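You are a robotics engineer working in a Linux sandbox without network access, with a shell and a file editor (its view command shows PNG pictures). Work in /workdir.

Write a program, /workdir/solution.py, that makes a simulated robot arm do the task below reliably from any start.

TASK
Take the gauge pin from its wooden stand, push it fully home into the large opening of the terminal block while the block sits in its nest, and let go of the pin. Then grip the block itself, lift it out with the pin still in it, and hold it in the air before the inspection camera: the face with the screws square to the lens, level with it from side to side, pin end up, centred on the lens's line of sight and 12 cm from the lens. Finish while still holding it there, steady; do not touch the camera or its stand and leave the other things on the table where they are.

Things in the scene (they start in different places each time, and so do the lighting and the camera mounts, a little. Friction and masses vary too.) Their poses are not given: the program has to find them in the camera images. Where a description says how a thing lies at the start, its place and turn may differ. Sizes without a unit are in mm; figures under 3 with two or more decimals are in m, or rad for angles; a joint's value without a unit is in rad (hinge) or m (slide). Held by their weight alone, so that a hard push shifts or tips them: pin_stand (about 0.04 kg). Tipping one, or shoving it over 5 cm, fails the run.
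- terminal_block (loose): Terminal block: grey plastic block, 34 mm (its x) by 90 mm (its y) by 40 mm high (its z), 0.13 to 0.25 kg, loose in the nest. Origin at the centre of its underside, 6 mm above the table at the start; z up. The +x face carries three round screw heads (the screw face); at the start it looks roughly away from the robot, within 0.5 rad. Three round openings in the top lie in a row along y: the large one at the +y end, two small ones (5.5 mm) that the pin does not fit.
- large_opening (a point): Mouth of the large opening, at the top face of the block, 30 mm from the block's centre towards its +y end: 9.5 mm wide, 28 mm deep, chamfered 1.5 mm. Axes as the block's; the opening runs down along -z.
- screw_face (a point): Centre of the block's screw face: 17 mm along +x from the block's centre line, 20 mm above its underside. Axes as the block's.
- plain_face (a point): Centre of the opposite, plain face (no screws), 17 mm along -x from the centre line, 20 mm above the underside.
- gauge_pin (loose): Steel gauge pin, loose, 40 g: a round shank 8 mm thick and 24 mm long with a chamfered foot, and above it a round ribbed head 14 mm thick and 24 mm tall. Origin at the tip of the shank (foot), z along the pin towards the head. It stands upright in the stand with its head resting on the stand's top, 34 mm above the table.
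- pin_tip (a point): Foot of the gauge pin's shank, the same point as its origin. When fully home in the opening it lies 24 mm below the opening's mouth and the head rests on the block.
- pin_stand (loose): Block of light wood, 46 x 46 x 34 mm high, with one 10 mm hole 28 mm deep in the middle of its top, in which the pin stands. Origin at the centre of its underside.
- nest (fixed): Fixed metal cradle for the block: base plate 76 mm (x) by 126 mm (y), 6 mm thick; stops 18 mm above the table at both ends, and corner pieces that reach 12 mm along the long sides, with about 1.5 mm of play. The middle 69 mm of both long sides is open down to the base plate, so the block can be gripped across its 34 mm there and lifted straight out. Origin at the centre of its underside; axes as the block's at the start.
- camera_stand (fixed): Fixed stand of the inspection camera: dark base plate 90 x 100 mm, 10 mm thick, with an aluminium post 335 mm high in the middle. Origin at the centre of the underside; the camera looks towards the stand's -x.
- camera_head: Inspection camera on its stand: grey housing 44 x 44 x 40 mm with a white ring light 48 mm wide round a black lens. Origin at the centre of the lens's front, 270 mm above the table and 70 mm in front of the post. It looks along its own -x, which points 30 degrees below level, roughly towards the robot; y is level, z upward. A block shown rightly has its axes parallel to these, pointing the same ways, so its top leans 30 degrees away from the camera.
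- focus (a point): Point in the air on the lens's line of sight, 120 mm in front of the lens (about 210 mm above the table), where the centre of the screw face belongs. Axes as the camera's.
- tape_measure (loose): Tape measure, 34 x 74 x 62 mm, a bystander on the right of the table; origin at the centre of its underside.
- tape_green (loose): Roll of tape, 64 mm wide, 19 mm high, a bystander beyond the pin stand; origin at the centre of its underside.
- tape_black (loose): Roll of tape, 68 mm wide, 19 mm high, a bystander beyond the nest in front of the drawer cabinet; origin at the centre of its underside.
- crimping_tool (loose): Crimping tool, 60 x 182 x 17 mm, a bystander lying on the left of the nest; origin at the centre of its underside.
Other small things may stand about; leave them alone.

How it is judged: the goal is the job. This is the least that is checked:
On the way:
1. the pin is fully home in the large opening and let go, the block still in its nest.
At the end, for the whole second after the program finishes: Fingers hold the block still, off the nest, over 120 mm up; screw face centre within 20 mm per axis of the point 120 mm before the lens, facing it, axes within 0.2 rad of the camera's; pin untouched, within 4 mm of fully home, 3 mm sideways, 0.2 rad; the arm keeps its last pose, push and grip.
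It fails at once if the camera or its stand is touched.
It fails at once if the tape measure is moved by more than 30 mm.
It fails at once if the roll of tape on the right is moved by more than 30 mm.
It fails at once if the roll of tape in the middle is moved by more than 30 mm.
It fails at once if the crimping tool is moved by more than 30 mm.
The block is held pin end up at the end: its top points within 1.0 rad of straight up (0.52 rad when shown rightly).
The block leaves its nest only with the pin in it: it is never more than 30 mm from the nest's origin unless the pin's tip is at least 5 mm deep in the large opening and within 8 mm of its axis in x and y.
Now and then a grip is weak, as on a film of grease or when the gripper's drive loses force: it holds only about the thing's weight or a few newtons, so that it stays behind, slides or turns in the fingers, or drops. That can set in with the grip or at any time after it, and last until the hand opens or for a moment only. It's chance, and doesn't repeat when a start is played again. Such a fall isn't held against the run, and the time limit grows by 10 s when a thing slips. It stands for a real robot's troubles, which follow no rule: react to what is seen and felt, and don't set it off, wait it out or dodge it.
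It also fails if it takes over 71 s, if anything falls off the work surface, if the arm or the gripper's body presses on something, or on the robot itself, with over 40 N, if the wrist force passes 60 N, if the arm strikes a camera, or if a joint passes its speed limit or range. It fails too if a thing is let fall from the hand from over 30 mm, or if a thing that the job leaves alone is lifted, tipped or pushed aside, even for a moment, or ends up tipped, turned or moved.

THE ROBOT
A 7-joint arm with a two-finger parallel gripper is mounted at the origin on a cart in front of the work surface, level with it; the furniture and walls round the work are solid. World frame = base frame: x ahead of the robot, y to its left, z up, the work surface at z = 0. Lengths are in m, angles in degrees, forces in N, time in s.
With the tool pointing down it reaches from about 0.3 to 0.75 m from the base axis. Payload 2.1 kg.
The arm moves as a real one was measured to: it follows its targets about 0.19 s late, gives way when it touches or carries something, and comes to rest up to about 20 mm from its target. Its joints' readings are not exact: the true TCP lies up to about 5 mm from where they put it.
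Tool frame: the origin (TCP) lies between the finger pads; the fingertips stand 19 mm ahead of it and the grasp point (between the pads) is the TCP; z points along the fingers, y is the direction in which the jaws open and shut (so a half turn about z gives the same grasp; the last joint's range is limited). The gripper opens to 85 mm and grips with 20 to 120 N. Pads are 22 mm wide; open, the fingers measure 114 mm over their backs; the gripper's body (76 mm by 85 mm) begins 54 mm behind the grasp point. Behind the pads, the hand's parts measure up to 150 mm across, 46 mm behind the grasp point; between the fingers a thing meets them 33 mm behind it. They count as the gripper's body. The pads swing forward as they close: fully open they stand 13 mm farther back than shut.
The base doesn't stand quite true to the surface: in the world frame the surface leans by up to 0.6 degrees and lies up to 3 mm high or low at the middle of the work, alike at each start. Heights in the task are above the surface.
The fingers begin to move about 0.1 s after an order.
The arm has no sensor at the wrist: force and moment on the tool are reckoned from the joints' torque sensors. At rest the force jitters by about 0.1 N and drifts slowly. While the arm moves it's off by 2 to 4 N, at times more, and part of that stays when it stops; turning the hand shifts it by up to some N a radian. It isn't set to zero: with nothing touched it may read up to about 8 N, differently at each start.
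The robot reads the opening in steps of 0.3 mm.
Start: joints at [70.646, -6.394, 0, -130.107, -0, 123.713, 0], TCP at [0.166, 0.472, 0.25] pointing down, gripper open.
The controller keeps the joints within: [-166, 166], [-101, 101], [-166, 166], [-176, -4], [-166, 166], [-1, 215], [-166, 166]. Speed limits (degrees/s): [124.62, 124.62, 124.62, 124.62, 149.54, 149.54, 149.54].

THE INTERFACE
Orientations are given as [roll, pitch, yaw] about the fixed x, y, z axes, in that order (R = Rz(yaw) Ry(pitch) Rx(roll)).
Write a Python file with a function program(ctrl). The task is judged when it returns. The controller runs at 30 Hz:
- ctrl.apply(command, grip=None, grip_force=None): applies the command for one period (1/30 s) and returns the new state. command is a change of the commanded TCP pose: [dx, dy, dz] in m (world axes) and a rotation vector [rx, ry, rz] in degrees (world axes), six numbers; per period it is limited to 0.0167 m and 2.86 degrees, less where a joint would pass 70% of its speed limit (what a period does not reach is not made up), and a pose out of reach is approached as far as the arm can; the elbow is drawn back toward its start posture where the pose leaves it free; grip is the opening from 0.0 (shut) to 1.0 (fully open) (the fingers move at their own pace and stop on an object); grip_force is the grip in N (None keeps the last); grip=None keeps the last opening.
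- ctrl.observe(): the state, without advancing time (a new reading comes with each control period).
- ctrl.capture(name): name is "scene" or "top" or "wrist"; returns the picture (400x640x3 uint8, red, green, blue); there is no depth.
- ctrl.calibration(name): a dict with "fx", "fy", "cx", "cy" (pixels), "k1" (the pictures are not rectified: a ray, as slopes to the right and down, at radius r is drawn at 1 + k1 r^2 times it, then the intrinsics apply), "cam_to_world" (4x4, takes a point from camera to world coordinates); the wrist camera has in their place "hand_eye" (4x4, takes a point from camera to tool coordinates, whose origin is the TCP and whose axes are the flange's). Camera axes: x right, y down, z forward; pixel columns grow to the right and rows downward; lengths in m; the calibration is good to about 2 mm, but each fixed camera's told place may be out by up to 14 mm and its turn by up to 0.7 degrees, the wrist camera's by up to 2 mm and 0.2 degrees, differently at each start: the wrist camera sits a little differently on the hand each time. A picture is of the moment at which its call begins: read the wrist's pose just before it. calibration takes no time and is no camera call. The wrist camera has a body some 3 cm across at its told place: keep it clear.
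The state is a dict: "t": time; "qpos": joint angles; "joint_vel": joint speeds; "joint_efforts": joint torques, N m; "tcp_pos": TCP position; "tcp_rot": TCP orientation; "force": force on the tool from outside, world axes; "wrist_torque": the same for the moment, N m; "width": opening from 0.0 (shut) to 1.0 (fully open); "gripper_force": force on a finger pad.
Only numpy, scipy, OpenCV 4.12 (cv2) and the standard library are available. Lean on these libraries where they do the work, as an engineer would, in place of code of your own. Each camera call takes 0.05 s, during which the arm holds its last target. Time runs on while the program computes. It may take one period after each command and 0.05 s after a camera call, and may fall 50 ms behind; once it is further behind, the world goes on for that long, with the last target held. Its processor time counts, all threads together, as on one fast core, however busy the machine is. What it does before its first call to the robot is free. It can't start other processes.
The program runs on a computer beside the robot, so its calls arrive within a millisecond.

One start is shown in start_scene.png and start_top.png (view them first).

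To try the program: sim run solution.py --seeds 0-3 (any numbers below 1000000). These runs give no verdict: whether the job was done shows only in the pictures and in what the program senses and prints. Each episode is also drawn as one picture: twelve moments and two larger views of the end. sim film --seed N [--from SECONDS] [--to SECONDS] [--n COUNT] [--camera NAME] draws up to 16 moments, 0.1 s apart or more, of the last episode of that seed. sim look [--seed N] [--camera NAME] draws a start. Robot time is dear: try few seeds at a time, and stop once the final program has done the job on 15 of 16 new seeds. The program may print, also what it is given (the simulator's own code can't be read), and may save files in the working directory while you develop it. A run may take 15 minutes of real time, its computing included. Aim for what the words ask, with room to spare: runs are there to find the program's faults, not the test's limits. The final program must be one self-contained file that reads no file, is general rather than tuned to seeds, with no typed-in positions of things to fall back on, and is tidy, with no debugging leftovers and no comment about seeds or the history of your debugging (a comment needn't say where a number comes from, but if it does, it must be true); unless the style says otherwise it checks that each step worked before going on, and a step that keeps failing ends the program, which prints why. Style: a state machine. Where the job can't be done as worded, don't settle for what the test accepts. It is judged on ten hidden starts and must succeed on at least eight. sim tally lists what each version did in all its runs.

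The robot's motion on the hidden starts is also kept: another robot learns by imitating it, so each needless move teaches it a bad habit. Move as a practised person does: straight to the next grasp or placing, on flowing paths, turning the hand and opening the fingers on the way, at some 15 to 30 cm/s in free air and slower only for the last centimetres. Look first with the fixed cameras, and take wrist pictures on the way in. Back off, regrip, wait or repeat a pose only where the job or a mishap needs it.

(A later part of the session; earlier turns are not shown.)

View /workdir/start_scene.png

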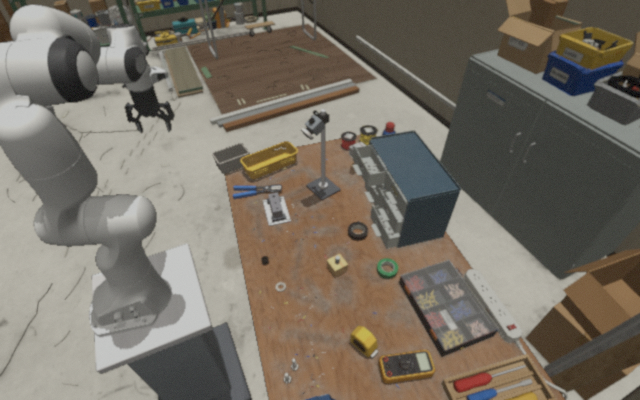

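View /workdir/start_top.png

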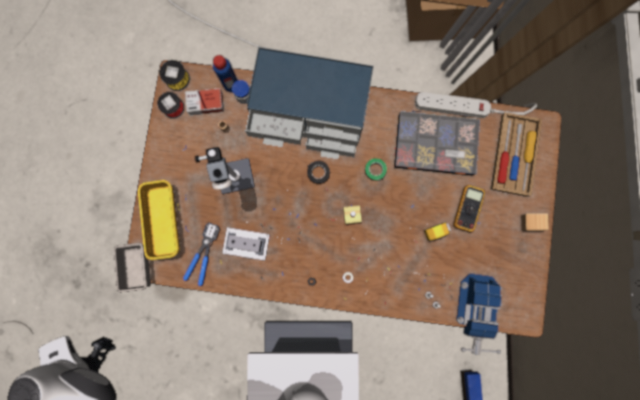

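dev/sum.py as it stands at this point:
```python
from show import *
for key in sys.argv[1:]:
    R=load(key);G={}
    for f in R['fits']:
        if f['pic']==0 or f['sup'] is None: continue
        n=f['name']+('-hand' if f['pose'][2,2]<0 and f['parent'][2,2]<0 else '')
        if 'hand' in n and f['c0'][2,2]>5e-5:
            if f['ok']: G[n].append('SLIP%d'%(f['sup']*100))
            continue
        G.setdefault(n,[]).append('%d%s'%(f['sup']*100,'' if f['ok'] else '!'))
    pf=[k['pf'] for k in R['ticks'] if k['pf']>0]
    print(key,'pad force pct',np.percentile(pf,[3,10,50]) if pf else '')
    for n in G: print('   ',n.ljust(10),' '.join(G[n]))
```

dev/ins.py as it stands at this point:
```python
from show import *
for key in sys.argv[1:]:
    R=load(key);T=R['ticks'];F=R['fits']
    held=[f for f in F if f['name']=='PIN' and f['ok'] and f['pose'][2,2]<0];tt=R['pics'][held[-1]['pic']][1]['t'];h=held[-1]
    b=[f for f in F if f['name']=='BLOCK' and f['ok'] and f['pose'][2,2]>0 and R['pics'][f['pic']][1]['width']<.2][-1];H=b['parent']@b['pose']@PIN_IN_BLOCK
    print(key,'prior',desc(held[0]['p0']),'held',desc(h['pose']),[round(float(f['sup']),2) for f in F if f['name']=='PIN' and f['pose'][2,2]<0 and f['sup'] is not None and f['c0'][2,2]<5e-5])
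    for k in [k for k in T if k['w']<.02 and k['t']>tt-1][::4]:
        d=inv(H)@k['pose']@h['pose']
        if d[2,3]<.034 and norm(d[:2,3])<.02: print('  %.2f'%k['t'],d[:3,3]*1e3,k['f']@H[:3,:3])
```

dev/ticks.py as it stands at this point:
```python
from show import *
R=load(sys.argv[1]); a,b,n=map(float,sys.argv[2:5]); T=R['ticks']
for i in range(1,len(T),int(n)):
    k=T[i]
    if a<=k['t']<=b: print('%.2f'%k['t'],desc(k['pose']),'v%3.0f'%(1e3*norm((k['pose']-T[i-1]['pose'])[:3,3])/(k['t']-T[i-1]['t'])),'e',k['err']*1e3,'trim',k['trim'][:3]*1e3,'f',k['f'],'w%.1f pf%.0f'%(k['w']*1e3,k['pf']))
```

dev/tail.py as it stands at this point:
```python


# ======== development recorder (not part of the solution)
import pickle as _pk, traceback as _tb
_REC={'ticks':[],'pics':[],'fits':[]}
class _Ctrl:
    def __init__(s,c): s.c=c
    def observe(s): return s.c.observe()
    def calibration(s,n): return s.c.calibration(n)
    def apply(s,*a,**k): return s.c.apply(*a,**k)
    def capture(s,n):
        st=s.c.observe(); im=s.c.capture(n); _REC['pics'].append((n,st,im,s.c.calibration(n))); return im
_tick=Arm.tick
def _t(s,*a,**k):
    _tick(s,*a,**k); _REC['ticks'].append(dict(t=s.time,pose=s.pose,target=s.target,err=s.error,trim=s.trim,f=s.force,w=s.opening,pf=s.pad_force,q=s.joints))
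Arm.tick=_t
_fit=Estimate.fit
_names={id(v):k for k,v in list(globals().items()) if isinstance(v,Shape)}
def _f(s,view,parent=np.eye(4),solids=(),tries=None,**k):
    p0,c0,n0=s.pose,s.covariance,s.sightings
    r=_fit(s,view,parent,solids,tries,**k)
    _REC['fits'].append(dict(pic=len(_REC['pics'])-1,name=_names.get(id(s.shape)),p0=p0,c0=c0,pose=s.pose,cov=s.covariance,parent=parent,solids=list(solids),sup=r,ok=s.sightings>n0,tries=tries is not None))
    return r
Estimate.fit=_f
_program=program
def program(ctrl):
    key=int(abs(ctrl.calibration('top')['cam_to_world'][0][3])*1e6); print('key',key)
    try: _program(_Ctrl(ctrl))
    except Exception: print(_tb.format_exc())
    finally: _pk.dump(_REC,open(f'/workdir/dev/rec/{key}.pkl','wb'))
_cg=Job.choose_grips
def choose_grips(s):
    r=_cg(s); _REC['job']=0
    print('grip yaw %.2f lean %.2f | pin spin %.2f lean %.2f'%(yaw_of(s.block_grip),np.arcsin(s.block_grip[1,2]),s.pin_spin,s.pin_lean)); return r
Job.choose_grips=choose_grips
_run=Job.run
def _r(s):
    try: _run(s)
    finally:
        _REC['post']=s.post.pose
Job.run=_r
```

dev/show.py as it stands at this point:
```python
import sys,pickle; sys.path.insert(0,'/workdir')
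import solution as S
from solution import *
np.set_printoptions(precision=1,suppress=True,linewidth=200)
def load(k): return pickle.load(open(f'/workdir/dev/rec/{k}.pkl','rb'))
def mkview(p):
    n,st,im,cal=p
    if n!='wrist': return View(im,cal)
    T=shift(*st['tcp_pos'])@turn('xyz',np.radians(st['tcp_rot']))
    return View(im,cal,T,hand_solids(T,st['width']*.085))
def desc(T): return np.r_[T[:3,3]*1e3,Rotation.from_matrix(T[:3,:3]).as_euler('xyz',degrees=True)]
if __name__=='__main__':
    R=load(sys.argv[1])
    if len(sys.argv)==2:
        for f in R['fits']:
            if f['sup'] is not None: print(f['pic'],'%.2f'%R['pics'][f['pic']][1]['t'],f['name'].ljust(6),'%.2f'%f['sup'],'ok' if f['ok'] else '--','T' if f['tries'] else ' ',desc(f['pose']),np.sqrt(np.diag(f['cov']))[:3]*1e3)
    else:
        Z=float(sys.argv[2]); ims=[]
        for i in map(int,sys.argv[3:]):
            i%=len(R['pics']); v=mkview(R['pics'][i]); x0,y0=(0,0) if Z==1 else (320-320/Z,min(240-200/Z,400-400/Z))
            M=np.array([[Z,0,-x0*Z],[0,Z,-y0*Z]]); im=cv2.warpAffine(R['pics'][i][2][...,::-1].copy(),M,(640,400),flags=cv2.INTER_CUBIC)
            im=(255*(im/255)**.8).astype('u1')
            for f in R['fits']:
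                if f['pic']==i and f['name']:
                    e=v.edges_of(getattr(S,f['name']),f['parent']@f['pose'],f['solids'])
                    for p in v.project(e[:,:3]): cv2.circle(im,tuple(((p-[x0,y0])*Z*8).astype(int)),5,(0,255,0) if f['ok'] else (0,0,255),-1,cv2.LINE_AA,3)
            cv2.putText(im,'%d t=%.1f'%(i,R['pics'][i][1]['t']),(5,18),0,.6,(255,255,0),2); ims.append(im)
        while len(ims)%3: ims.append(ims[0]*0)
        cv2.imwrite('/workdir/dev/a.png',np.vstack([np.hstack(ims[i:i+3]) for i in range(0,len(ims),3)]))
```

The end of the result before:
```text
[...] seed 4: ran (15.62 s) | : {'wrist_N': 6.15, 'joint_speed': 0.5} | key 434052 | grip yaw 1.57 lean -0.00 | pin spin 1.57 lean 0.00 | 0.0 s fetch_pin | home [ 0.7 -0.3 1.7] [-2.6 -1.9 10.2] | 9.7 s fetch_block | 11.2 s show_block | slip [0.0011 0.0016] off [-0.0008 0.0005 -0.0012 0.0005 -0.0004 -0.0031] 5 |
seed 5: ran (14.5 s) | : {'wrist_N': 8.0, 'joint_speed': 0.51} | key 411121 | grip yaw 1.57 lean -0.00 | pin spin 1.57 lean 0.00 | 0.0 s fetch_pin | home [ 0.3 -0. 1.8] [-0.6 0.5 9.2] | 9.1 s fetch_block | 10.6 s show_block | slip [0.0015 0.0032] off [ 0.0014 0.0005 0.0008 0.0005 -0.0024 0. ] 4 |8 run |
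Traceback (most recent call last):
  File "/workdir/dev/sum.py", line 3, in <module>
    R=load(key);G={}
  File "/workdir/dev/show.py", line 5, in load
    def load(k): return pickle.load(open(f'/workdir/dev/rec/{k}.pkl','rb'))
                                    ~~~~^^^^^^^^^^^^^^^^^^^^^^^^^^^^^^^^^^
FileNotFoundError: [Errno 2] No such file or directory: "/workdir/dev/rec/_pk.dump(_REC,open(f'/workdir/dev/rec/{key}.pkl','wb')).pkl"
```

```bash
cd /workdir/dev; ls -la rec/430251.pkl; sed -i "s/_REC\['pics'\].append((n,st,im,s.c.calibration(n)))/_REC['pics'].append((n,st,im,s.c.calibration(n)))/" tail.py
python3 - <<'E'
s=open('tail.py').read()
s=s.replace("    finally: _pk.dump(_REC,open(f'/workdir/dev/rec/{key}.pkl','wb'))","""    finally:
        P=_REC.pop('pics'); _REC['n']=len(P); _pk.dump(_REC,open(f'/workdir/dev/rec/{key}.pkl','wb'))
        for i in range(0,len(P),40): _pk.dump(P[i:i+40],open(f'/workdir/dev/rec/{key}_{i}.pkl','wb'))""")
open('tail.py','w').write(s)
s=open('show.py').read()
s=s.replace("def load(k): return pickle.load(open(f'/workdir/dev/rec/{k}.pkl','rb'))","""def load(k):
    R=pickle.load(open(f'/workdir/dev/rec/{k}.pkl','rb'))
    if 'n' in R: R['pics']=sum([pickle.load(open(f'/workdir/dev/rec/{k}_{i}.pkl','rb')) for i in range(0,R['n'],40)],[])
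    return R""")
open('show.py','w').write(s)
E
df -h /workdir | tail -1; python3 sum.py 425069 413899 425390 414758 437985 434052 411121; python3 ins.py 425390 413899 434052| grep -v "^  1[0-9]"; python3 ticks.py 437985 9.9 11.2 1; python3 show.py 425390 4 17 18 20 22 25 26; mv a.png 1.png;  python3 show.py 437985 1.5 -10 -9 -8 -7 -6 -3; python3 -c "
import cv2,numpy as np;cv2.imwrite('a.png',np.vstack([cv2.imread(f'{k}.png') for k in '1a']))"; ls -t ../pics | head -8
```

View /workdir/dev/a.png

```bash
cd /workdir; grep -A14 "^seed 1:" dev/out.txt | tail -8; cp $(sim film --seed 1 --from 4 --to 31 --n 16 --camera wrist | awk '{print $NF}' | tail -1) dev/b.png
```

View /workdir/dev/b.png

```text
-rw-r--r-- 1 agent agent 67108864 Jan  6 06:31 rec/430251.pkl
/dev/vda        252G  3.0G   79G   4% /
425069 pad force pct [58.5 58.5 58.6]
    NEST       87 97 95 52 64 54 45! 43! 58 75 54 57 65 68 100 97 98 100
    BLOCK      85 85 16! 51 81 79 22! 89 46! 57 81 84 80 83 72
    STAND      74 80 82 84 80 92 91 95 91
    PIN-hand   68 70 80 86 77 82 82 85 85
    PIN_HEAD   66 78 78 74 70 100 76 80 78 86 84 84 86 86 80
    BLOCK-hand 74 72 75 75 81 85 88 90
    POST       78 83 91 90 90 91 85 83
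413899 pad force pct [58.5 58.5 58.6]
    NEST       41! 50! 62 60 85 96 74 98 90 83 83 77 100 100
    STAND      96 92 88 87 90 94 87 83
    BLOCK      91 90 93 81 88 75 91 36! 53 73 65 74
    PIN-hand   82 73 69 73 79 72 64
    PIN_HEAD   42! 76 80 92 78 92 70 80 82 84 82 84 82 84 84
    BLOCK-hand 95 86 69 88 84 86 87 89 91
    POST       58 82 85 89 95 88 86 89 89
425390 pad force pct [58.5 58.5 58.7]
    NEST       47! 71 77 73 73 87 81 65 72 70 85 82 81 62 62 97 98 98
    BLOCK      98 83 90 20! 10! 52 74 74 39! 56 58 60 70 85 82 87
    STAND      92 94 91 81 84 78 79 77 81
    PIN-hand   82 75 80 90 88 87 87 77 80 78 81
    PIN_HEAD   28! 62 72 88 70 98 90 90 90 74 88 84 90 90 86 88
    BLOCK-hand 80 79 74 82 84 82 85 84 88 87
    POST       72 73 85 89 87 88 86 85 84 84
414758 pad force pct [58.5 58.5 58.5]
    NEST       70 61 77 57 73 99 99 99 79 64 98 99 100 98 98 97 98 100 100
    BLOCK      73 85 67 92 95 86 85 71 45! 88 95 87 82 72 85 62 75 84
    STAND      83 94 96 96
    PIN-hand   47! 45! 73 68 67 70 67 68 70 65
    PIN_HEAD   84 86 72 80 60 66 68 70 80 86 84 84 86 88
    BLOCK-hand 76 78 74 79 79 75 78 78 79
    POST       75 76 75 85 89 92 85 86 85
437985 pad force pct [ 9.8 58.5 58.5]
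    NEST       68 90 97 97 83 87 99 100 100 97 97
    BLOCK      87 68 86 88 81 91 70 67 86 81
    STAND      97 97 96 94 92
    PIN-hand   56! 56! 77 69 71 72
    PIN_HEAD   80 72 62 75 72 81
    BLOCK-hand 72 87
434052 pad force pct [58.7 58.7 58.7]
    NEST       89 86 75 73 96 81 73 100 100 100 100 97 97
    BLOCK      92 95 86 89 75 75 91 93 67 67 76 72
    STAND      92 97 77 75 81 82
    PIN-hand   53! 56! 72 74 77 78 74 63 68
    PIN_HEAD   84 80 72 48! 66 59 59 51 48! 69 64 64 72 76
    BLOCK-hand 72 74 85 86 93 88 93 90 91 92
    POST       82 90 77 88 87
411121 pad force pct [58.5 58.5 58.5]
    NEST       80 63 70 97 83 88 100 100 100 98 100 97
    BLOCK      75 59 85 76 88 97 92 92 64 63 72 80
    STAND      99 94 96 96 97
    PIN-hand   51! 56! 74 71 71 71 71 74
    PIN_HEAD   86 82 78 70 76 96 92 72 80 68 72 80
    BLOCK-hand 85 86 89 91 90 89 86 90
    POST       92 77 84 87
425390 prior [-13.2   0.3  48.2 179.8 -17.3   0.1] held [-13.3   2.5  47.3 179.6 -17.7  -3. ] [0.83, 0.76, 0.81, 0.9, 0.89, 0.87, 0.87, 0.77, 0.8, 0.79, 0.81]
  8.93 [ 0.3 -3.2 25.8] [-5.1 -1.6  8.3]
  9.07 [ 1.2 -3.6 25.6] [-5.9 -0.8 12.4]
  9.20 [ 2.1 -3.8 25.4] [-6.8 -0.8 12.8]
  9.33 [ 2.3 -3.4 27.8] [-2.1 -2.  -3. ]
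  9.47 [ 1.7 -4.5 33.1] [-2.1 -2.  -3.6]
  9.92 [-0.1 -4.6 33.4] [-2.3 -1.6 -2.7]
413899 prior [ -6.1   0.9  48.6 179.7  -8.8   0.1] held [ -6.2   0.   47.6 179.4  -8.9  -2.1] [0.83, 0.73, 0.69, 0.74, 0.79, 0.72, 0.65]
  7.94 [-0.4  0.3 27.4] [-1.9  0.3  0.2]
  8.07 [ 0.5 -1.1 24.5] [-2.9  1.4  2.2]
  8.21 [ 0.4  0.9 21.3] [-2.3  0.3  0.8]
  8.34 [ 0.3 -0.2 15.5] [-2.2  2.7  0.7]
  8.47 [-0.1  0.3  9.5] [-2.3  1.4 -0. ]
  8.61 [-0.2  0.4  5.3] [-2.6  1.4  0.4]
  8.74 [1.  0.5 3.5] [-3.7  2.2  3.8]
  8.88 [1.8 0.5 3.3] [-5.4  2.8 11.1]
  9.01 [2.2 0.6 3.3] [-2.4  0.7  0.2]
434052 prior [  -0.1    0.2   47.1 -179.9   -0.    -0.1] held [  0.7  -0.2  47.8 179.8  -0.3  -0.4] [0.54, 0.56, 0.73, 0.74, 0.77, 0.79, 0.74, 0.64, 0.68]
  8.62 [ 0.7 -0.7 28.8] [-3.  -1.  -1.6]
  8.76 [ 0.8 -0.6 25. ] [-3.  -1.6 -1.8]
  8.89 [ 1.1 -0.3 21.9] [-2.9 -1.7 -0.7]
  9.03 [ 1.1 -0.3 17.2] [-3.  -1.7 -1.1]
  9.16 [ 0.9 -0.4 11.3] [-3.2 -1.3 -0.4]
  9.29 [ 0.7 -0.4  6.5] [-3.4 -1.9 -0.4]
  9.43 [ 0.7 -0.3  2.7] [-3.9 -1.7  0.2]
  9.56 [1.2 0.1 1.7] [-4.3 -2.9  4.8]
9.92 [517.  -43.2  42.8 179.6   0.2  96.1] v  7 e [  1.1   0.    1.    0.1  -1.4 -10. ] trim [ 3.4 -1.2  4.5] f [0.7 0.4 1.2] w56.0 pf0
9.95 [517.3 -43.3  42.9 179.6   0.2  96. ] v 11 e [ 1.   0.2  0.9  0.1 -1.3 -9.4] trim [ 3.6 -1.1  4.6] f [1.  0.5 1.3] w56.0 pf0
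9.98 [517.6 -43.4  43.2 179.5   0.2  95.9] v 13 e [ 0.7  0.4  0.7  0.2 -0.7 -8. ] trim [ 3.6 -1.1  4.6] f [0.9 0.4 1. ] w56.0 pf0
10.02 [518.  -43.4  43.4 179.5   0.2  95.8] v 13 e [ 0.4  0.5  0.5  0.2  0.1 -6.4] trim [ 3.6 -1.1  4.6] f [0.9 1.  1.2] w56.0 pf0
10.05 [518.4 -43.4  43.6 179.4   0.2  95.7] v 13 e [-0.1  0.6  0.3  0.3  0.9 -4.6] trim [ 3.6 -1.1  4.6] f [0.8 0.9 0.9] w56.0 pf0
10.08 [518.7 -43.5  43.8 179.4   0.2  95.6] v 10 e [-0.4  0.6  0.   0.3  1.7 -2.9] trim [ 3.6 -1.1  4.6] f [0.9 0.9 0.4] w52.4 pf0
10.12 [518.8 -43.5  43.9 179.4   0.3  95.6] v  5 e [-0.7  0.6 -0.2  0.4  2.3 -2. ] trim [ 3.6 -1.1  4.6] f [0.8 1.  0.6] w47.6 pf0
10.15 [518.8 -43.5  43.9 179.4   0.3  95.6] v  1 e [-0.9  0.6 -0.2  0.4  2.6 -1.6] trim [ 3.6 -1.1  4.6] f [0.6 0.9 0.5] w42.8 pf0
10.18 [518.8 -43.5  43.9 179.4   0.3  95.6] v  0 e [-0.9  0.6 -0.2  0.4  2.7 -1.6] trim [ 3.6 -1.1  4.6] f [0.7 0.9 0.6] w37.7 pf0
10.22 [518.8 -43.5  43.9 179.4   0.2  95.6] v  1 e [-0.9  0.6 -0.2  0.4  2.6 -1.6] trim [ 3.6 -1.1  4.6] f [-6.8  2.1 35.1] w33.3 pf36
10.25 [519.3 -43.4  44.7 179.4   0.3  95.6] v 30 e [-0.9  0.6 -0.2  0.4  2.6 -1.5] trim [ 3.6 -1.1  4.6] f [-1.3  0.2 -0.9] w32.1 pf94
10.28 [519.2 -43.4  44.6 179.4   0.3  95.6] v  6 e [-1.3  0.6 -1.1  0.4  3.6 -1.5] trim [ 3.6 -1.1  4.6] f [ 0.7  0.3 -1.9] w32.1 pf95
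10.32 [519.  -43.4  44.3 179.4   0.2  95.6] v  8 e [-1.2  0.6 -0.9  0.3  3.2 -1.5] trim [ 3.6 -1.1  4.6] f [-0.1 -0.2  1.4] w32.1 pf95
10.40 [519.  -43.4  44.3 179.4   0.2  95.6] v  0 e [-1.1  0.5 -0.7  0.3  2.7 -1.3] trim [ 3.4 -1.   4.5] f [0.8 0.3 1.6] w32.1 pf95
10.43 [519.  -43.4  44.3 179.4   0.2  95.6] v  0 e [-1.1  0.5 -0.7  0.3  2.7 -1.3] trim [ 3.2 -1.   4.4] f [0.3 0.2 2.1] w32.1 pf95
10.47 [519.  -43.4  44.3 179.4   0.2  95.6] v  0 e [-1.1  0.5 -0.7  0.3  2.7 -1.2] trim [ 3.1 -0.9  4.3] f [0.3 0.  1.8] w32.1 pf95
10.50 [519.  -43.3  44.3 179.4   0.2  95.6] v  1 e [-1.1  0.5 -0.7  0.3  2.7 -1.1] trim [ 3.  -0.9  4.3] f [ 0.7  0.3 -1.9] w33.3 pf30
10.53 [518.9 -43.3  44.4 179.4   0.2  95.6] v  5 e [-1.1  0.5 -0.6  0.3  2.7 -1. ] trim [ 2.9 -0.8  4.3] f [ 1.   0.4 -1.4] w33.6 pf14
10.57 [518.7 -43.1  44.7 179.5   0.2  95.5] v 12 e [-1.   0.4 -0.5  0.2  2.2 -0.7] trim [ 2.9 -0.8  4.2] f [ 0.8  0.4 -1.7] w33.6 pf11
10.60 [518.6 -43.   45.6 179.5   0.2  95.5] v 26 e [-0.8  0.3 -0.7 -0.1  1.3 -0.3] trim [ 2.9 -0.8  4.2] f [ 0.9  0.6 -2. ] w33.6 pf10
10.63 [518.5 -42.8  47.  179.6   0.2  95.5] v 44 e [-0.7  0.1 -0.6 -0.3  0.5  0.3] trim [ 2.8 -0.8  4.2] f [ 0.8  0.2 -2.5] w33.6 pf10
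10.72 [518.7 -42.6  53.8 179.6   0.3  95.5] v 81 e [-0.7 -0.2 -0.1  0.2 -0.5  0.6] trim [ 2.8 -0.8  4.2] f [ 1.   0.  -3.1] w33.6 pf8
10.75 [518.8 -42.6  57.5 179.6   0.3  95.5] v112 e [-0.8 -0.2  0.   0.7 -0.8  0.6] trim [ 2.8 -0.8  4.2] f [ 1.4 -0.3 -2.4] w33.6 pf7
10.78 [519.  -42.5  61.6 179.5   0.3  95.5] v122 e [-0.9 -0.3  0.3  1.2 -0.3  0.7] trim [ 2.7 -0.8  4.2] f [ 0.9 -0.  -1.9] w33.6 pf5
10.82 [519.1 -42.4  65.9 179.5   0.3  95.4] v129 e [-1.1 -0.3  0.8  1.4  0.9  0.9] trim [ 2.7 -0.8  4.2] f [ 0.6  0.  -1.2] w32.4 pf0
10.85 [519.3 -42.2  70.5 179.4   0.3  95.4] v138 e [-1.3 -0.4  0.6  1.1  1.2  1.1] trim [ 2.7 -0.8  4.2] f [ 1.   0.3 -0.4] w27.3 pf0
10.88 [519.4 -41.8  75.2 179.3   0.3  95.4] v143 e [-1.5 -0.6 -0.3  0.6  1.9  1.1] trim [ 2.6 -0.9  4.2] f [ 1.2 -0.4 -0.1] w21.9 pf0
10.92 [519.4 -41.   80.  179.2   0.3  95.4] v146 e [-1.8 -1.  -1.3 -0.   3.   0.8] trim [ 2.6 -0.9  4.2] f [ 1.  -0.5  0.2] w16.5 pf0
10.95 [519.4 -39.7  84.8 179.    0.3  95.4] v148 e [-1.9 -1.2 -3.3 -0.4  3.6  0.5] trim [ 2.5 -0.9  4.1] f [ 1.2 -0.1 -0.3] w11.1 pf0
10.98 [519.3 -38.   89.2 178.7   0.3  95.4] v143 e [-1.9 -1.2 -4.8 -0.5  4.7  0.1] trim [ 2.4 -1.   4. ] f [ 1.4 -0.1  0. ] w5.7 pf0
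11.02 [519.1 -35.8  93.1 178.4   0.4  95.4] v132 e [-2.1 -0.8 -5.8 -0.3  6.4 -0.1] trim [ 2.2 -1.1  3.7] f [ 2.2 -0.6  0.6] w0.9 pf0
11.05 [518.3 -33.3  96.1 178.2   0.4  95.4] v119 e [-2.1  0.2 -6.   0.3  8.2 -0.2] trim [ 2.  -1.   3.4] f [ 1.5 -1.   0.8] w0.0 pf0
11.08 [517.2 -30.5  98.2 178.    0.5  95.4] v111 e [-1.6  1.  -5.7  1.1  7.6  0.1] trim [ 1.7 -0.9  2.9] f [ 2.  -0.6  0.5] w0.0 pf0
11.12 [516.  -27.5  99.7 177.9   0.5  95.5] v107 e [-0.7  1.5 -5.   1.7  5.7  0.3] trim [ 1.6 -0.6  2.4] f [ 1.8 -0.6  0.6] w0.0 pf0
11.20 [514.2 -20.3 100.8 177.7   0.4  95.5] v 90 e [ 1.4  0.3 -2.4  1.7 -1.3  0.5] trim [ 1.8 -0.6  2. ] f [1.4 0.3 0.5] w0.0 pf0
film_30_194.png
film_30_138.png
film_30_114.png
film_30_105.png
film_30_5.png
film_30_4.png
film_30_3.png
film_30_1.png
```

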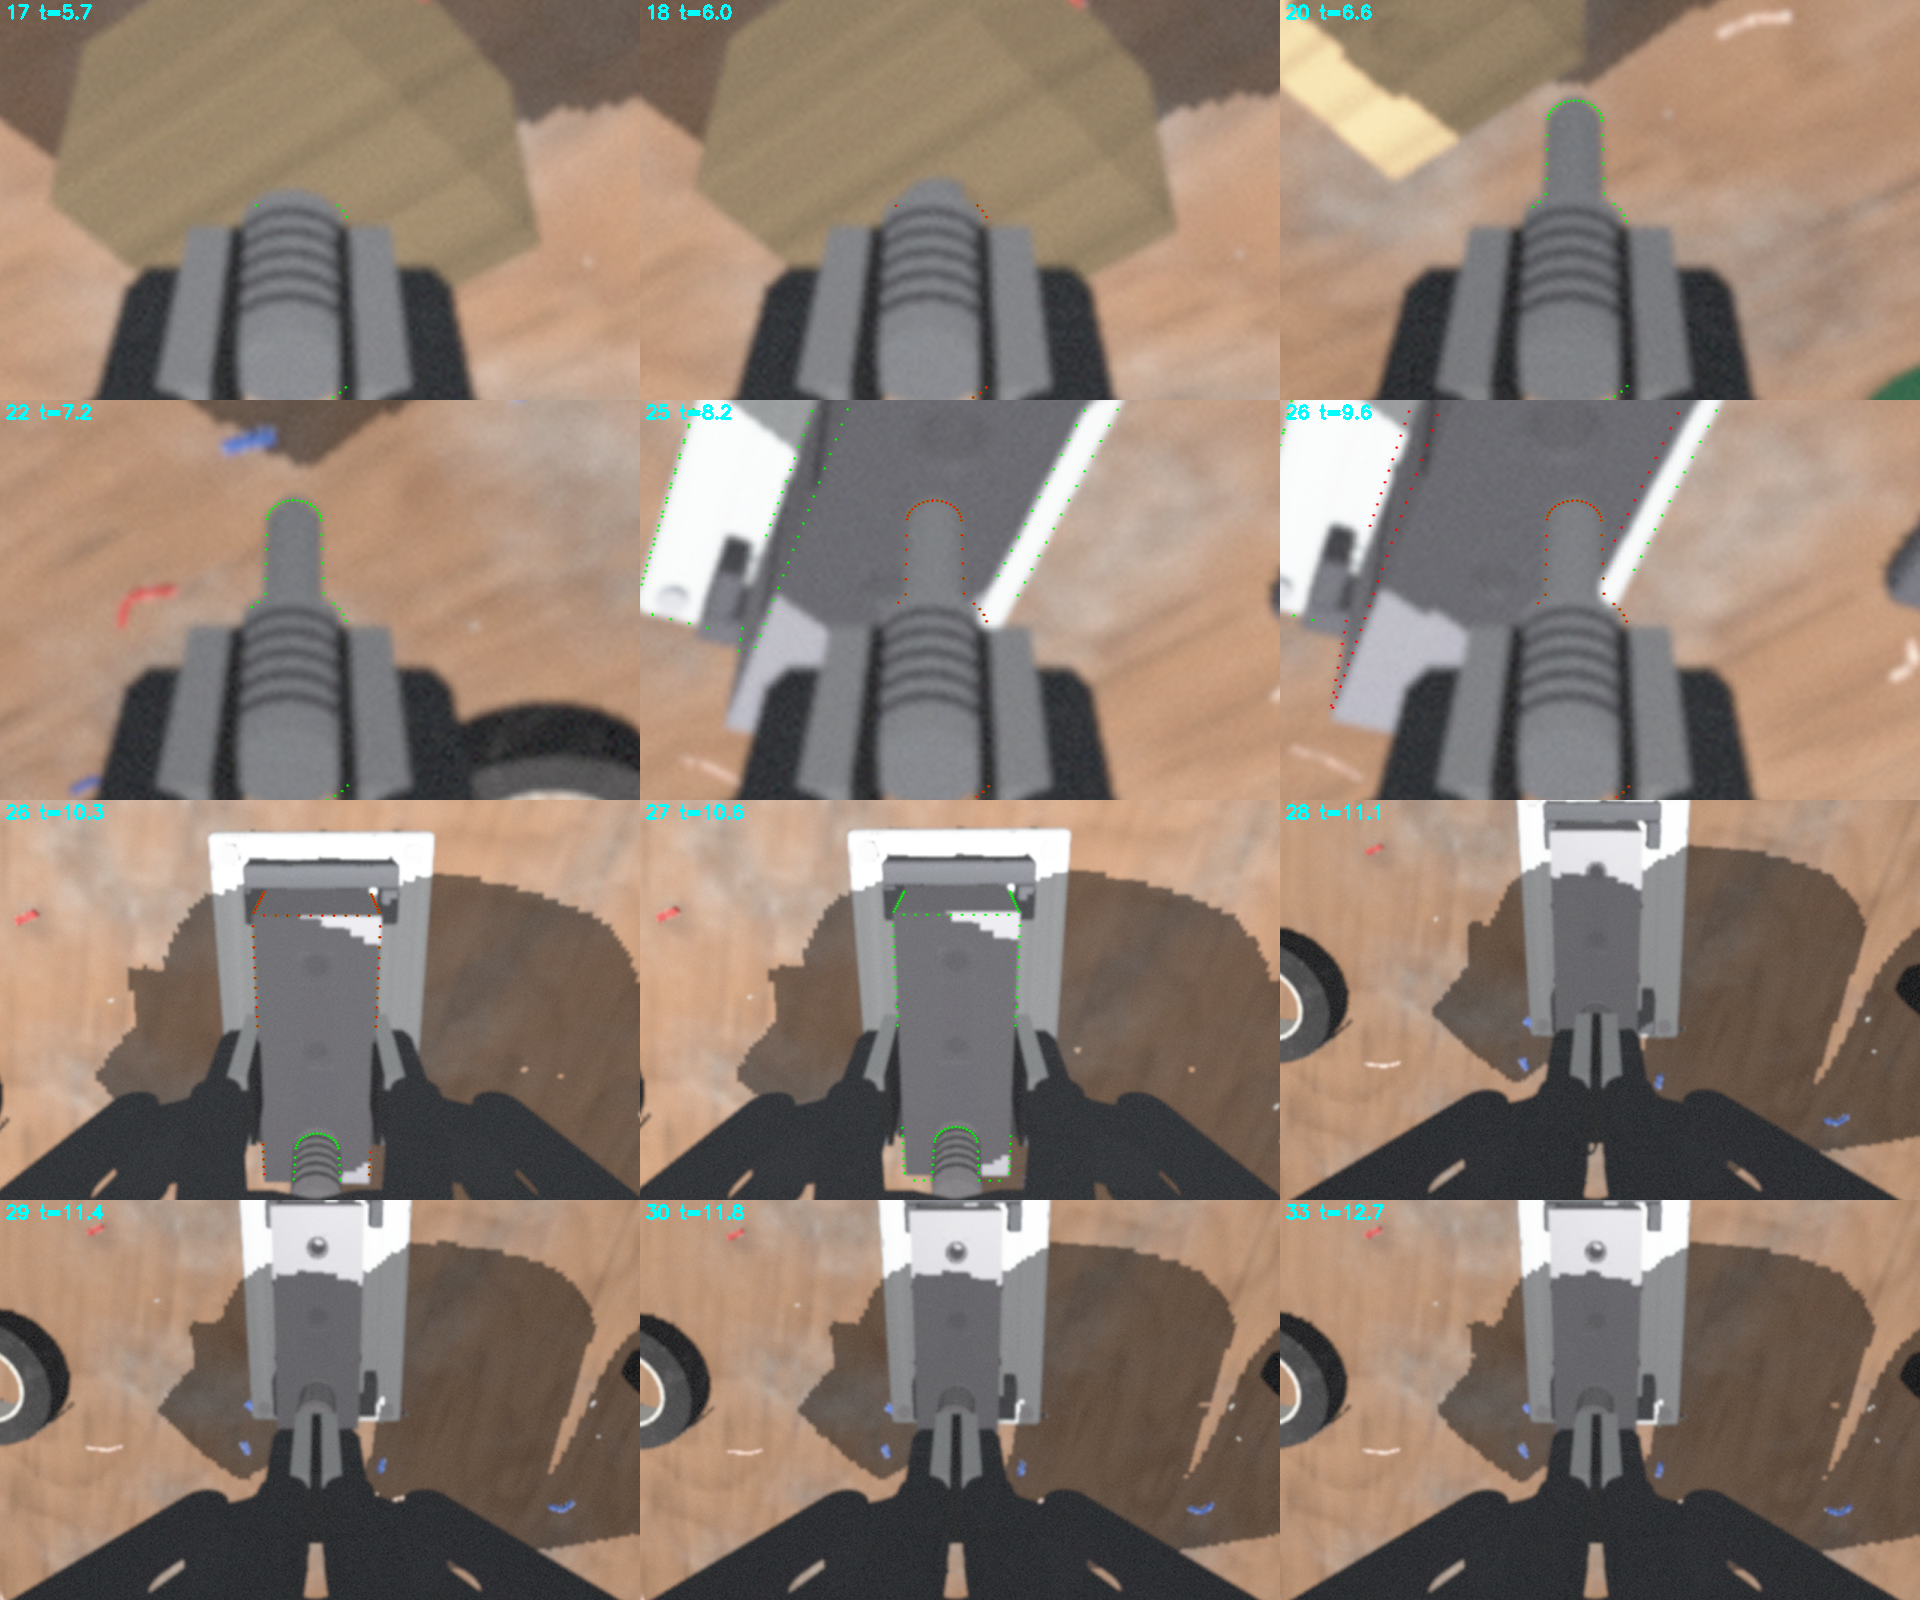

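```text
    OSError: [Errno 27] File too large
    key 430251
      0.0 s  survey
      0.0 s  choose_grips
    grip yaw 1.57 lean -0.00 | pin spin 1.57 lean 0.00
      0.0 s  fetch_pin
     26.3 s  carry_pin
     29.0 s  push_pin_home
```

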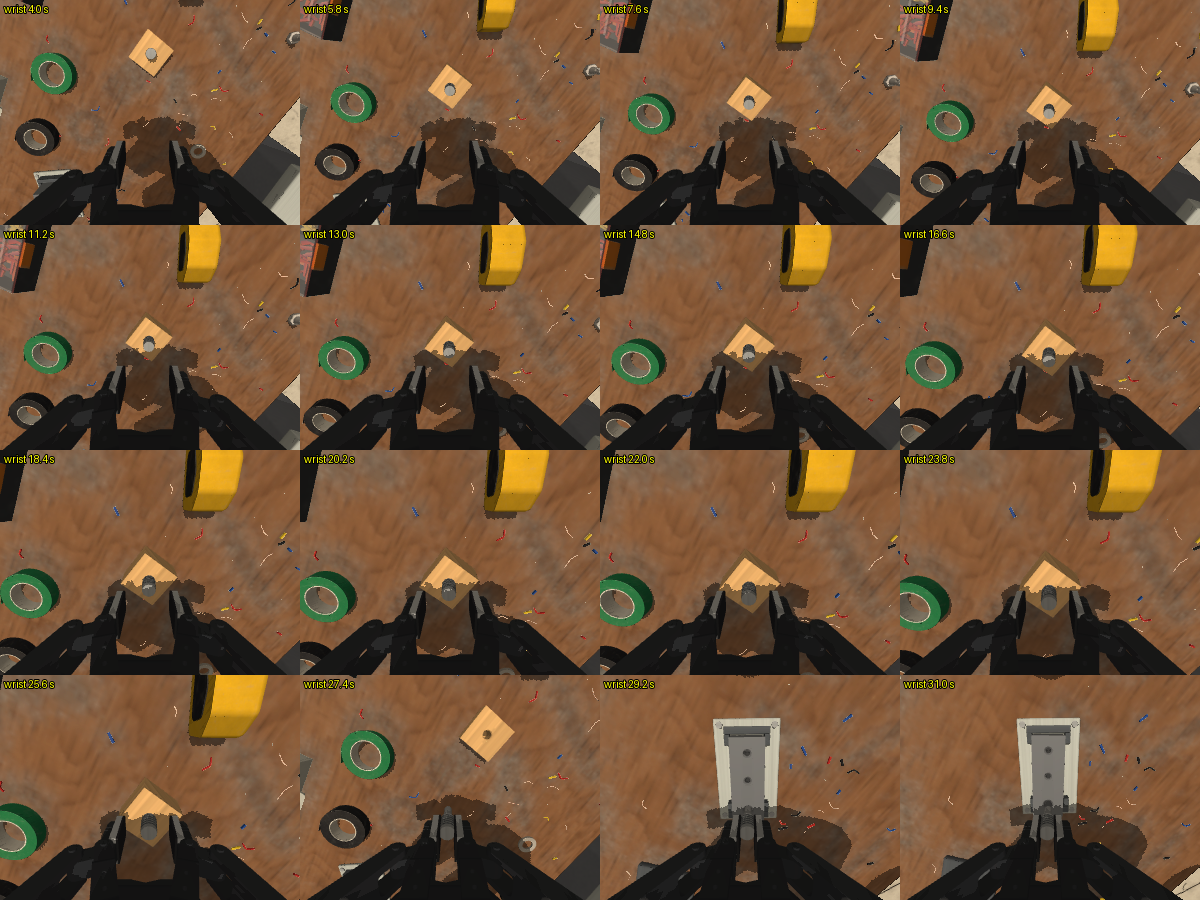

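```bash
cd /workdir/dev; cat > bias.py <<'E'
from show import *
BOX=Shape(STAND.edges,(),STAND.solids);HD=Shape((),STAND.rods)
for key in sys.argv[1:]:
    R=load(key);F=R['fits'];print(key)
    for f in [f for f in F if f['name']=='STAND' and f['ok'] and f['pic']][-5:]:
        v=mkview(R['pics'][f['pic']]);e=Estimate(BOX,f['pose'],[.003,.003,.005,.001,.001,.01]);e.fit(v);h=Estimate(HD,np.eye(4),[.002,.002,0,0,0,0]);h.fit(v,e.pose)
        print('  stand eye z %.0f ekf %.1f indep %.1f'%(v.eye[2]*1e3,f['pose'][2,3]*1e3,e.pose[2,3]*1e3),'head off(tool)',(e.pose[:3,:3]@h.pose[:3,3])@v.tool[:3,:2]*1e3,desc(f['pose'])[3:5])
    for f in [f for f in F if f['name']=='NEST' and f['ok'] and f['pic']][-8::2]:
        v=mkview(R['pics'][f['pic']]);B=f['pose']@BLOCK_IN_NEST;e=Estimate(NEST,f['pose'],[.003,.003,.005,.001,.001,.01]);e.fit(v,solids=f['solids'])
        b=Estimate(BLOCK,B,[.003,.003,.005,.001,.001,.01]);b.fit(v,solids=NEST_STOPS.at(f['pose'])+PIN.at(B@PIN_IN_BLOCK,.003));h=Estimate(PIN_HEAD,np.eye(4),[.002,.002,0,0,0,0])
        if R['pics'][f['pic']][1]['width']>.3:h.fit(v,B@PIN_IN_BLOCK)
        print('  nest  eye z %.0f ekf %.1f indep %.1f'%(v.eye[2]*1e3,f['pose'][2,3]*1e3,e.pose[2,3]*1e3),'block-nest(tool)',(b.pose-B)[:3,3]@v.tool[:3,:3]*1e3,'head',(B[:3,:3]@h.pose[:3,3])@v.tool[:3,:2]*1e3)
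E
python3 bias.py 440414 413899 425390 437985 434052 411121
python3 - <<'E'
from show import *
class A: pass
a=A();a.joints=np.radians([70.646,-6.047,0,-130.28,0,123.7,0]);a.target=kinematics(a.joints)[0]
b=np.arctan2(-.249,.502);g=shift(.502,-.249,.01)@turn('z',min(.47+1.57,b+2.4))@pin_grip(0)
m=Move(a,g,shift(.625,.318)@turn('z',.12),drop=.04,arch=.05,creep=.006);np.set_printoptions(precision=2);print(m.times[::12],m.joint_bound_speed()[::12],m.swing,m.tilt)
E
```

```text
440414
  stand eye z 295 ekf 3.1 indep 2.2 head off(tool) [-0.1  0.2] [-0.3  0.5]
  stand eye z 257 ekf 2.3 indep 1.6 head off(tool) [ 0.2 -0.1] [-0.4  0.4]
  stand eye z 213 ekf 1.9 indep 1.5 head off(tool) [0.3 0. ] [-0.4  0.3]
  stand eye z 193 ekf 1.9 indep 1.3 head off(tool) [0.4 0. ] [-0.4  0.3]
  stand eye z 181 ekf 1.9 indep 1.5 head off(tool) [ 0.1 -0.2] [-0.4  0.4]
  nest  eye z 258 ekf 0.0 indep -1.1 block-nest(tool) [-2.2  0.3 -1.7] head [0. 0.]
  nest  eye z 235 ekf 0.1 indep 0.2 block-nest(tool) [-1.2 -0.4 -0.3] head [0. 0.]
  nest  eye z 190 ekf 0.0 indep -0.1 block-nest(tool) [ 0.  -0.3 -1. ] head [ 0.5 -0.2]
  nest  eye z 190 ekf -0.1 indep -0.1 block-nest(tool) [-0.2 -0.4 -1.1] head [1. 0.]
413899
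  stand eye z 256 ekf 2.1 indep 1.0 head off(tool) [-0.1  0.2] [-0.4 -0.3]
  stand eye z 217 ekf 1.2 indep 0.7 head off(tool) [0.1 0.2] [-0.5 -0.4]
  stand eye z 182 ekf 0.5 indep 0.2 head off(tool) [0.1 0.2] [-0.5 -0.5]
  stand eye z 170 ekf 0.3 indep 0.2 head off(tool) [-0.1  0. ] [-0.5 -0.5]
  stand eye z 166 ekf 0.2 indep -0.0 head off(tool) [ 0. -0.] [-0.5 -0.5]
  nest  eye z 238 ekf -2.4 indep -2.5 block-nest(tool) [-0.1  0.3 -1.8] head [0. 0.]
  nest  eye z 230 ekf -2.1 indep -1.9 block-nest(tool) [-0.2 -0.1  0.2] head [0. 0.]
  nest  eye z 184 ekf -2.0 indep -1.9 block-nest(tool) [ 0.1 -1.2 -1.7] head [ 2.7 -1.4]
  nest  eye z 207 ekf -2.9 indep -3.2 block-nest(tool) [ 0.4 -0.8 -2.4] head [0. 0.]
425390
  stand eye z 228 ekf 1.9 indep 0.9 head off(tool) [ 0.5 -0.2] [-0.1 -0.3]
  stand eye z 186 ekf 1.0 indep 0.6 head off(tool) [ 0.5 -0. ] [-0.1 -0.2]
  stand eye z 161 ekf 0.8 indep 0.4 head off(tool) [ 0.3 -0.1] [-0.1 -0.2]
  stand eye z 154 ekf 0.7 indep -0.2 head off(tool) [ 0.5 -0.1] [-0.1 -0.1]
  stand eye z 154 ekf 0.7 indep 0.0 head off(tool) [ 0.4 -0. ] [-0.1 -0.1]
  nest  eye z 199 ekf -0.0 indep 0.0 block-nest(tool) [-0.4 -1.4 -2.7] head [0. 0.]
  nest  eye z 165 ekf 0.0 indep 0.1 block-nest(tool) [ 3.3 -0.9 -0.1] head [0. 0.]
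  nest  eye z 189 ekf 0.0 indep 0.0 block-nest(tool) [ 0.8 -1.  -3. ] head [0. 0.]
  nest  eye z 198 ekf -1.5 indep -1.7 block-nest(tool) [ 1.  -1.8 -2.1] head [0. 0.]
437985
  stand eye z 301 ekf 4.0 indep 4.5 head off(tool) [ 0.1 -0.2] [-0.5 -0.5]
  stand eye z 288 ekf 2.8 indep 2.3 head off(tool) [-0.  -0.1] [-0.1 -0.5]
  stand eye z 255 ekf 2.2 indep 2.0 head off(tool) [0.2 0.1] [-0.2 -0.4]
  stand eye z 217 ekf 1.8 indep 1.5 head off(tool) [0.3 0.1] [-0.2 -0.3]
  stand eye z 191 ekf 1.7 indep 1.5 head off(tool) [0.5 0.1] [-0.3 -0.3]
  nest  eye z 301 ekf -0.7 indep -0.9 block-nest(tool) [ 0.1  0.3 -1. ] head [0. 0.]
  nest  eye z 257 ekf -0.6 indep -0.5 block-nest(tool) [-0.4  0.3 -1.9] head [0. 0.]
  nest  eye z 193 ekf -0.3 indep -0.3 block-nest(tool) [-0.4  0.6 -1.3] head [0.1 1.4]
  nest  eye z 192 ekf -0.4 indep -0.4 block-nest(tool) [-1.2  0.7 -1.5] head [0.1 1.2]
434052
  stand eye z 300 ekf 2.6 indep 2.6 head off(tool) [-0.  -0.1] [-0.4 -0. ]
  stand eye z 276 ekf 0.7 indep -0.4 head off(tool) [ 0.2 -0.2] [-0.4 -0.2]
  stand eye z 242 ekf -0.1 indep -0.9 head off(tool) [ 0.2 -0. ] [-0.4 -0.2]
  stand eye z 203 ekf -0.5 indep -0.9 head off(tool) [0.2 0. ] [-0.4 -0.2]
  stand eye z 186 ekf -0.8 indep -1.5 head off(tool) [ 0.3 -0. ] [-0.4 -0.2]
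  nest  eye z 306 ekf -2.8 indep -2.9 block-nest(tool) [1.  0.1 4.5] head [0. 0.]
  nest  eye z 250 ekf -3.6 indep -3.6 block-nest(tool) [ 0.1 -0.  -0.6] head [0. 0.]
  nest  eye z 191 ekf -3.1 indep -3.0 block-nest(tool) [-0.2  0.6 -1.9] head [1.3 1.8]
  nest  eye z 188 ekf -2.9 indep -2.9 block-nest(tool) [-0.6  0.7 -1.5] head [1.3 1.9]
411121
  stand eye z 295 ekf 2.7 indep 3.6 head off(tool) [ 0.3 -0.4] [ 0.  -0.1]
  stand eye z 270 ekf 1.9 indep 1.6 head off(tool) [ 0.3 -0.3] [ 0.1 -0.1]
  stand eye z 234 ekf 0.6 indep -0.4 head off(tool) [0.3 0.1] [ 0.1 -0. ]
  stand eye z 201 ekf -0.0 indep -0.6 head off(tool) [ 0.3 -0. ] [ 0.1 -0. ]
  stand eye z 184 ekf -0.1 indep -0.6 head off(tool) [0.4 0. ] [ 0. -0.]
  nest  eye z 308 ekf -3.6 indep -4.5 block-nest(tool) [ 1.5 -0.5  0.7] head [0. 0.]
  nest  eye z 250 ekf -3.3 indep -3.2 block-nest(tool) [-0.1 -0.3 -1.1] head [0. 0.]
  nest  eye z 192 ekf -2.6 indep -2.6 block-nest(tool) [-0.3  0.3 -0.5] head [0.8 1. ]
  nest  eye z 189 ekf -2.5 indep -2.6 block-nest(tool) [-1.1  0.6 -2. ] head [0.9 1.2]
[ 0.    0.66  1.06  1.42  1.75  2.04  2.3   2.53  2.73  3.12  4.3   6.04  8.14  9.86 11.44 12.69 13.63 14.37 15.06 15.7 ] [0.42 0.53 0.43 0.38 0.35 0.35 0.34 0.32 0.22 0.05 0.02 0.01 0.01 0.01 0.01 0.01 0.01 0.01 0.01 0.01] 0.706539415178816 [ 0.   -0.   -0.    0.01 -0.   -0.  ]
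```

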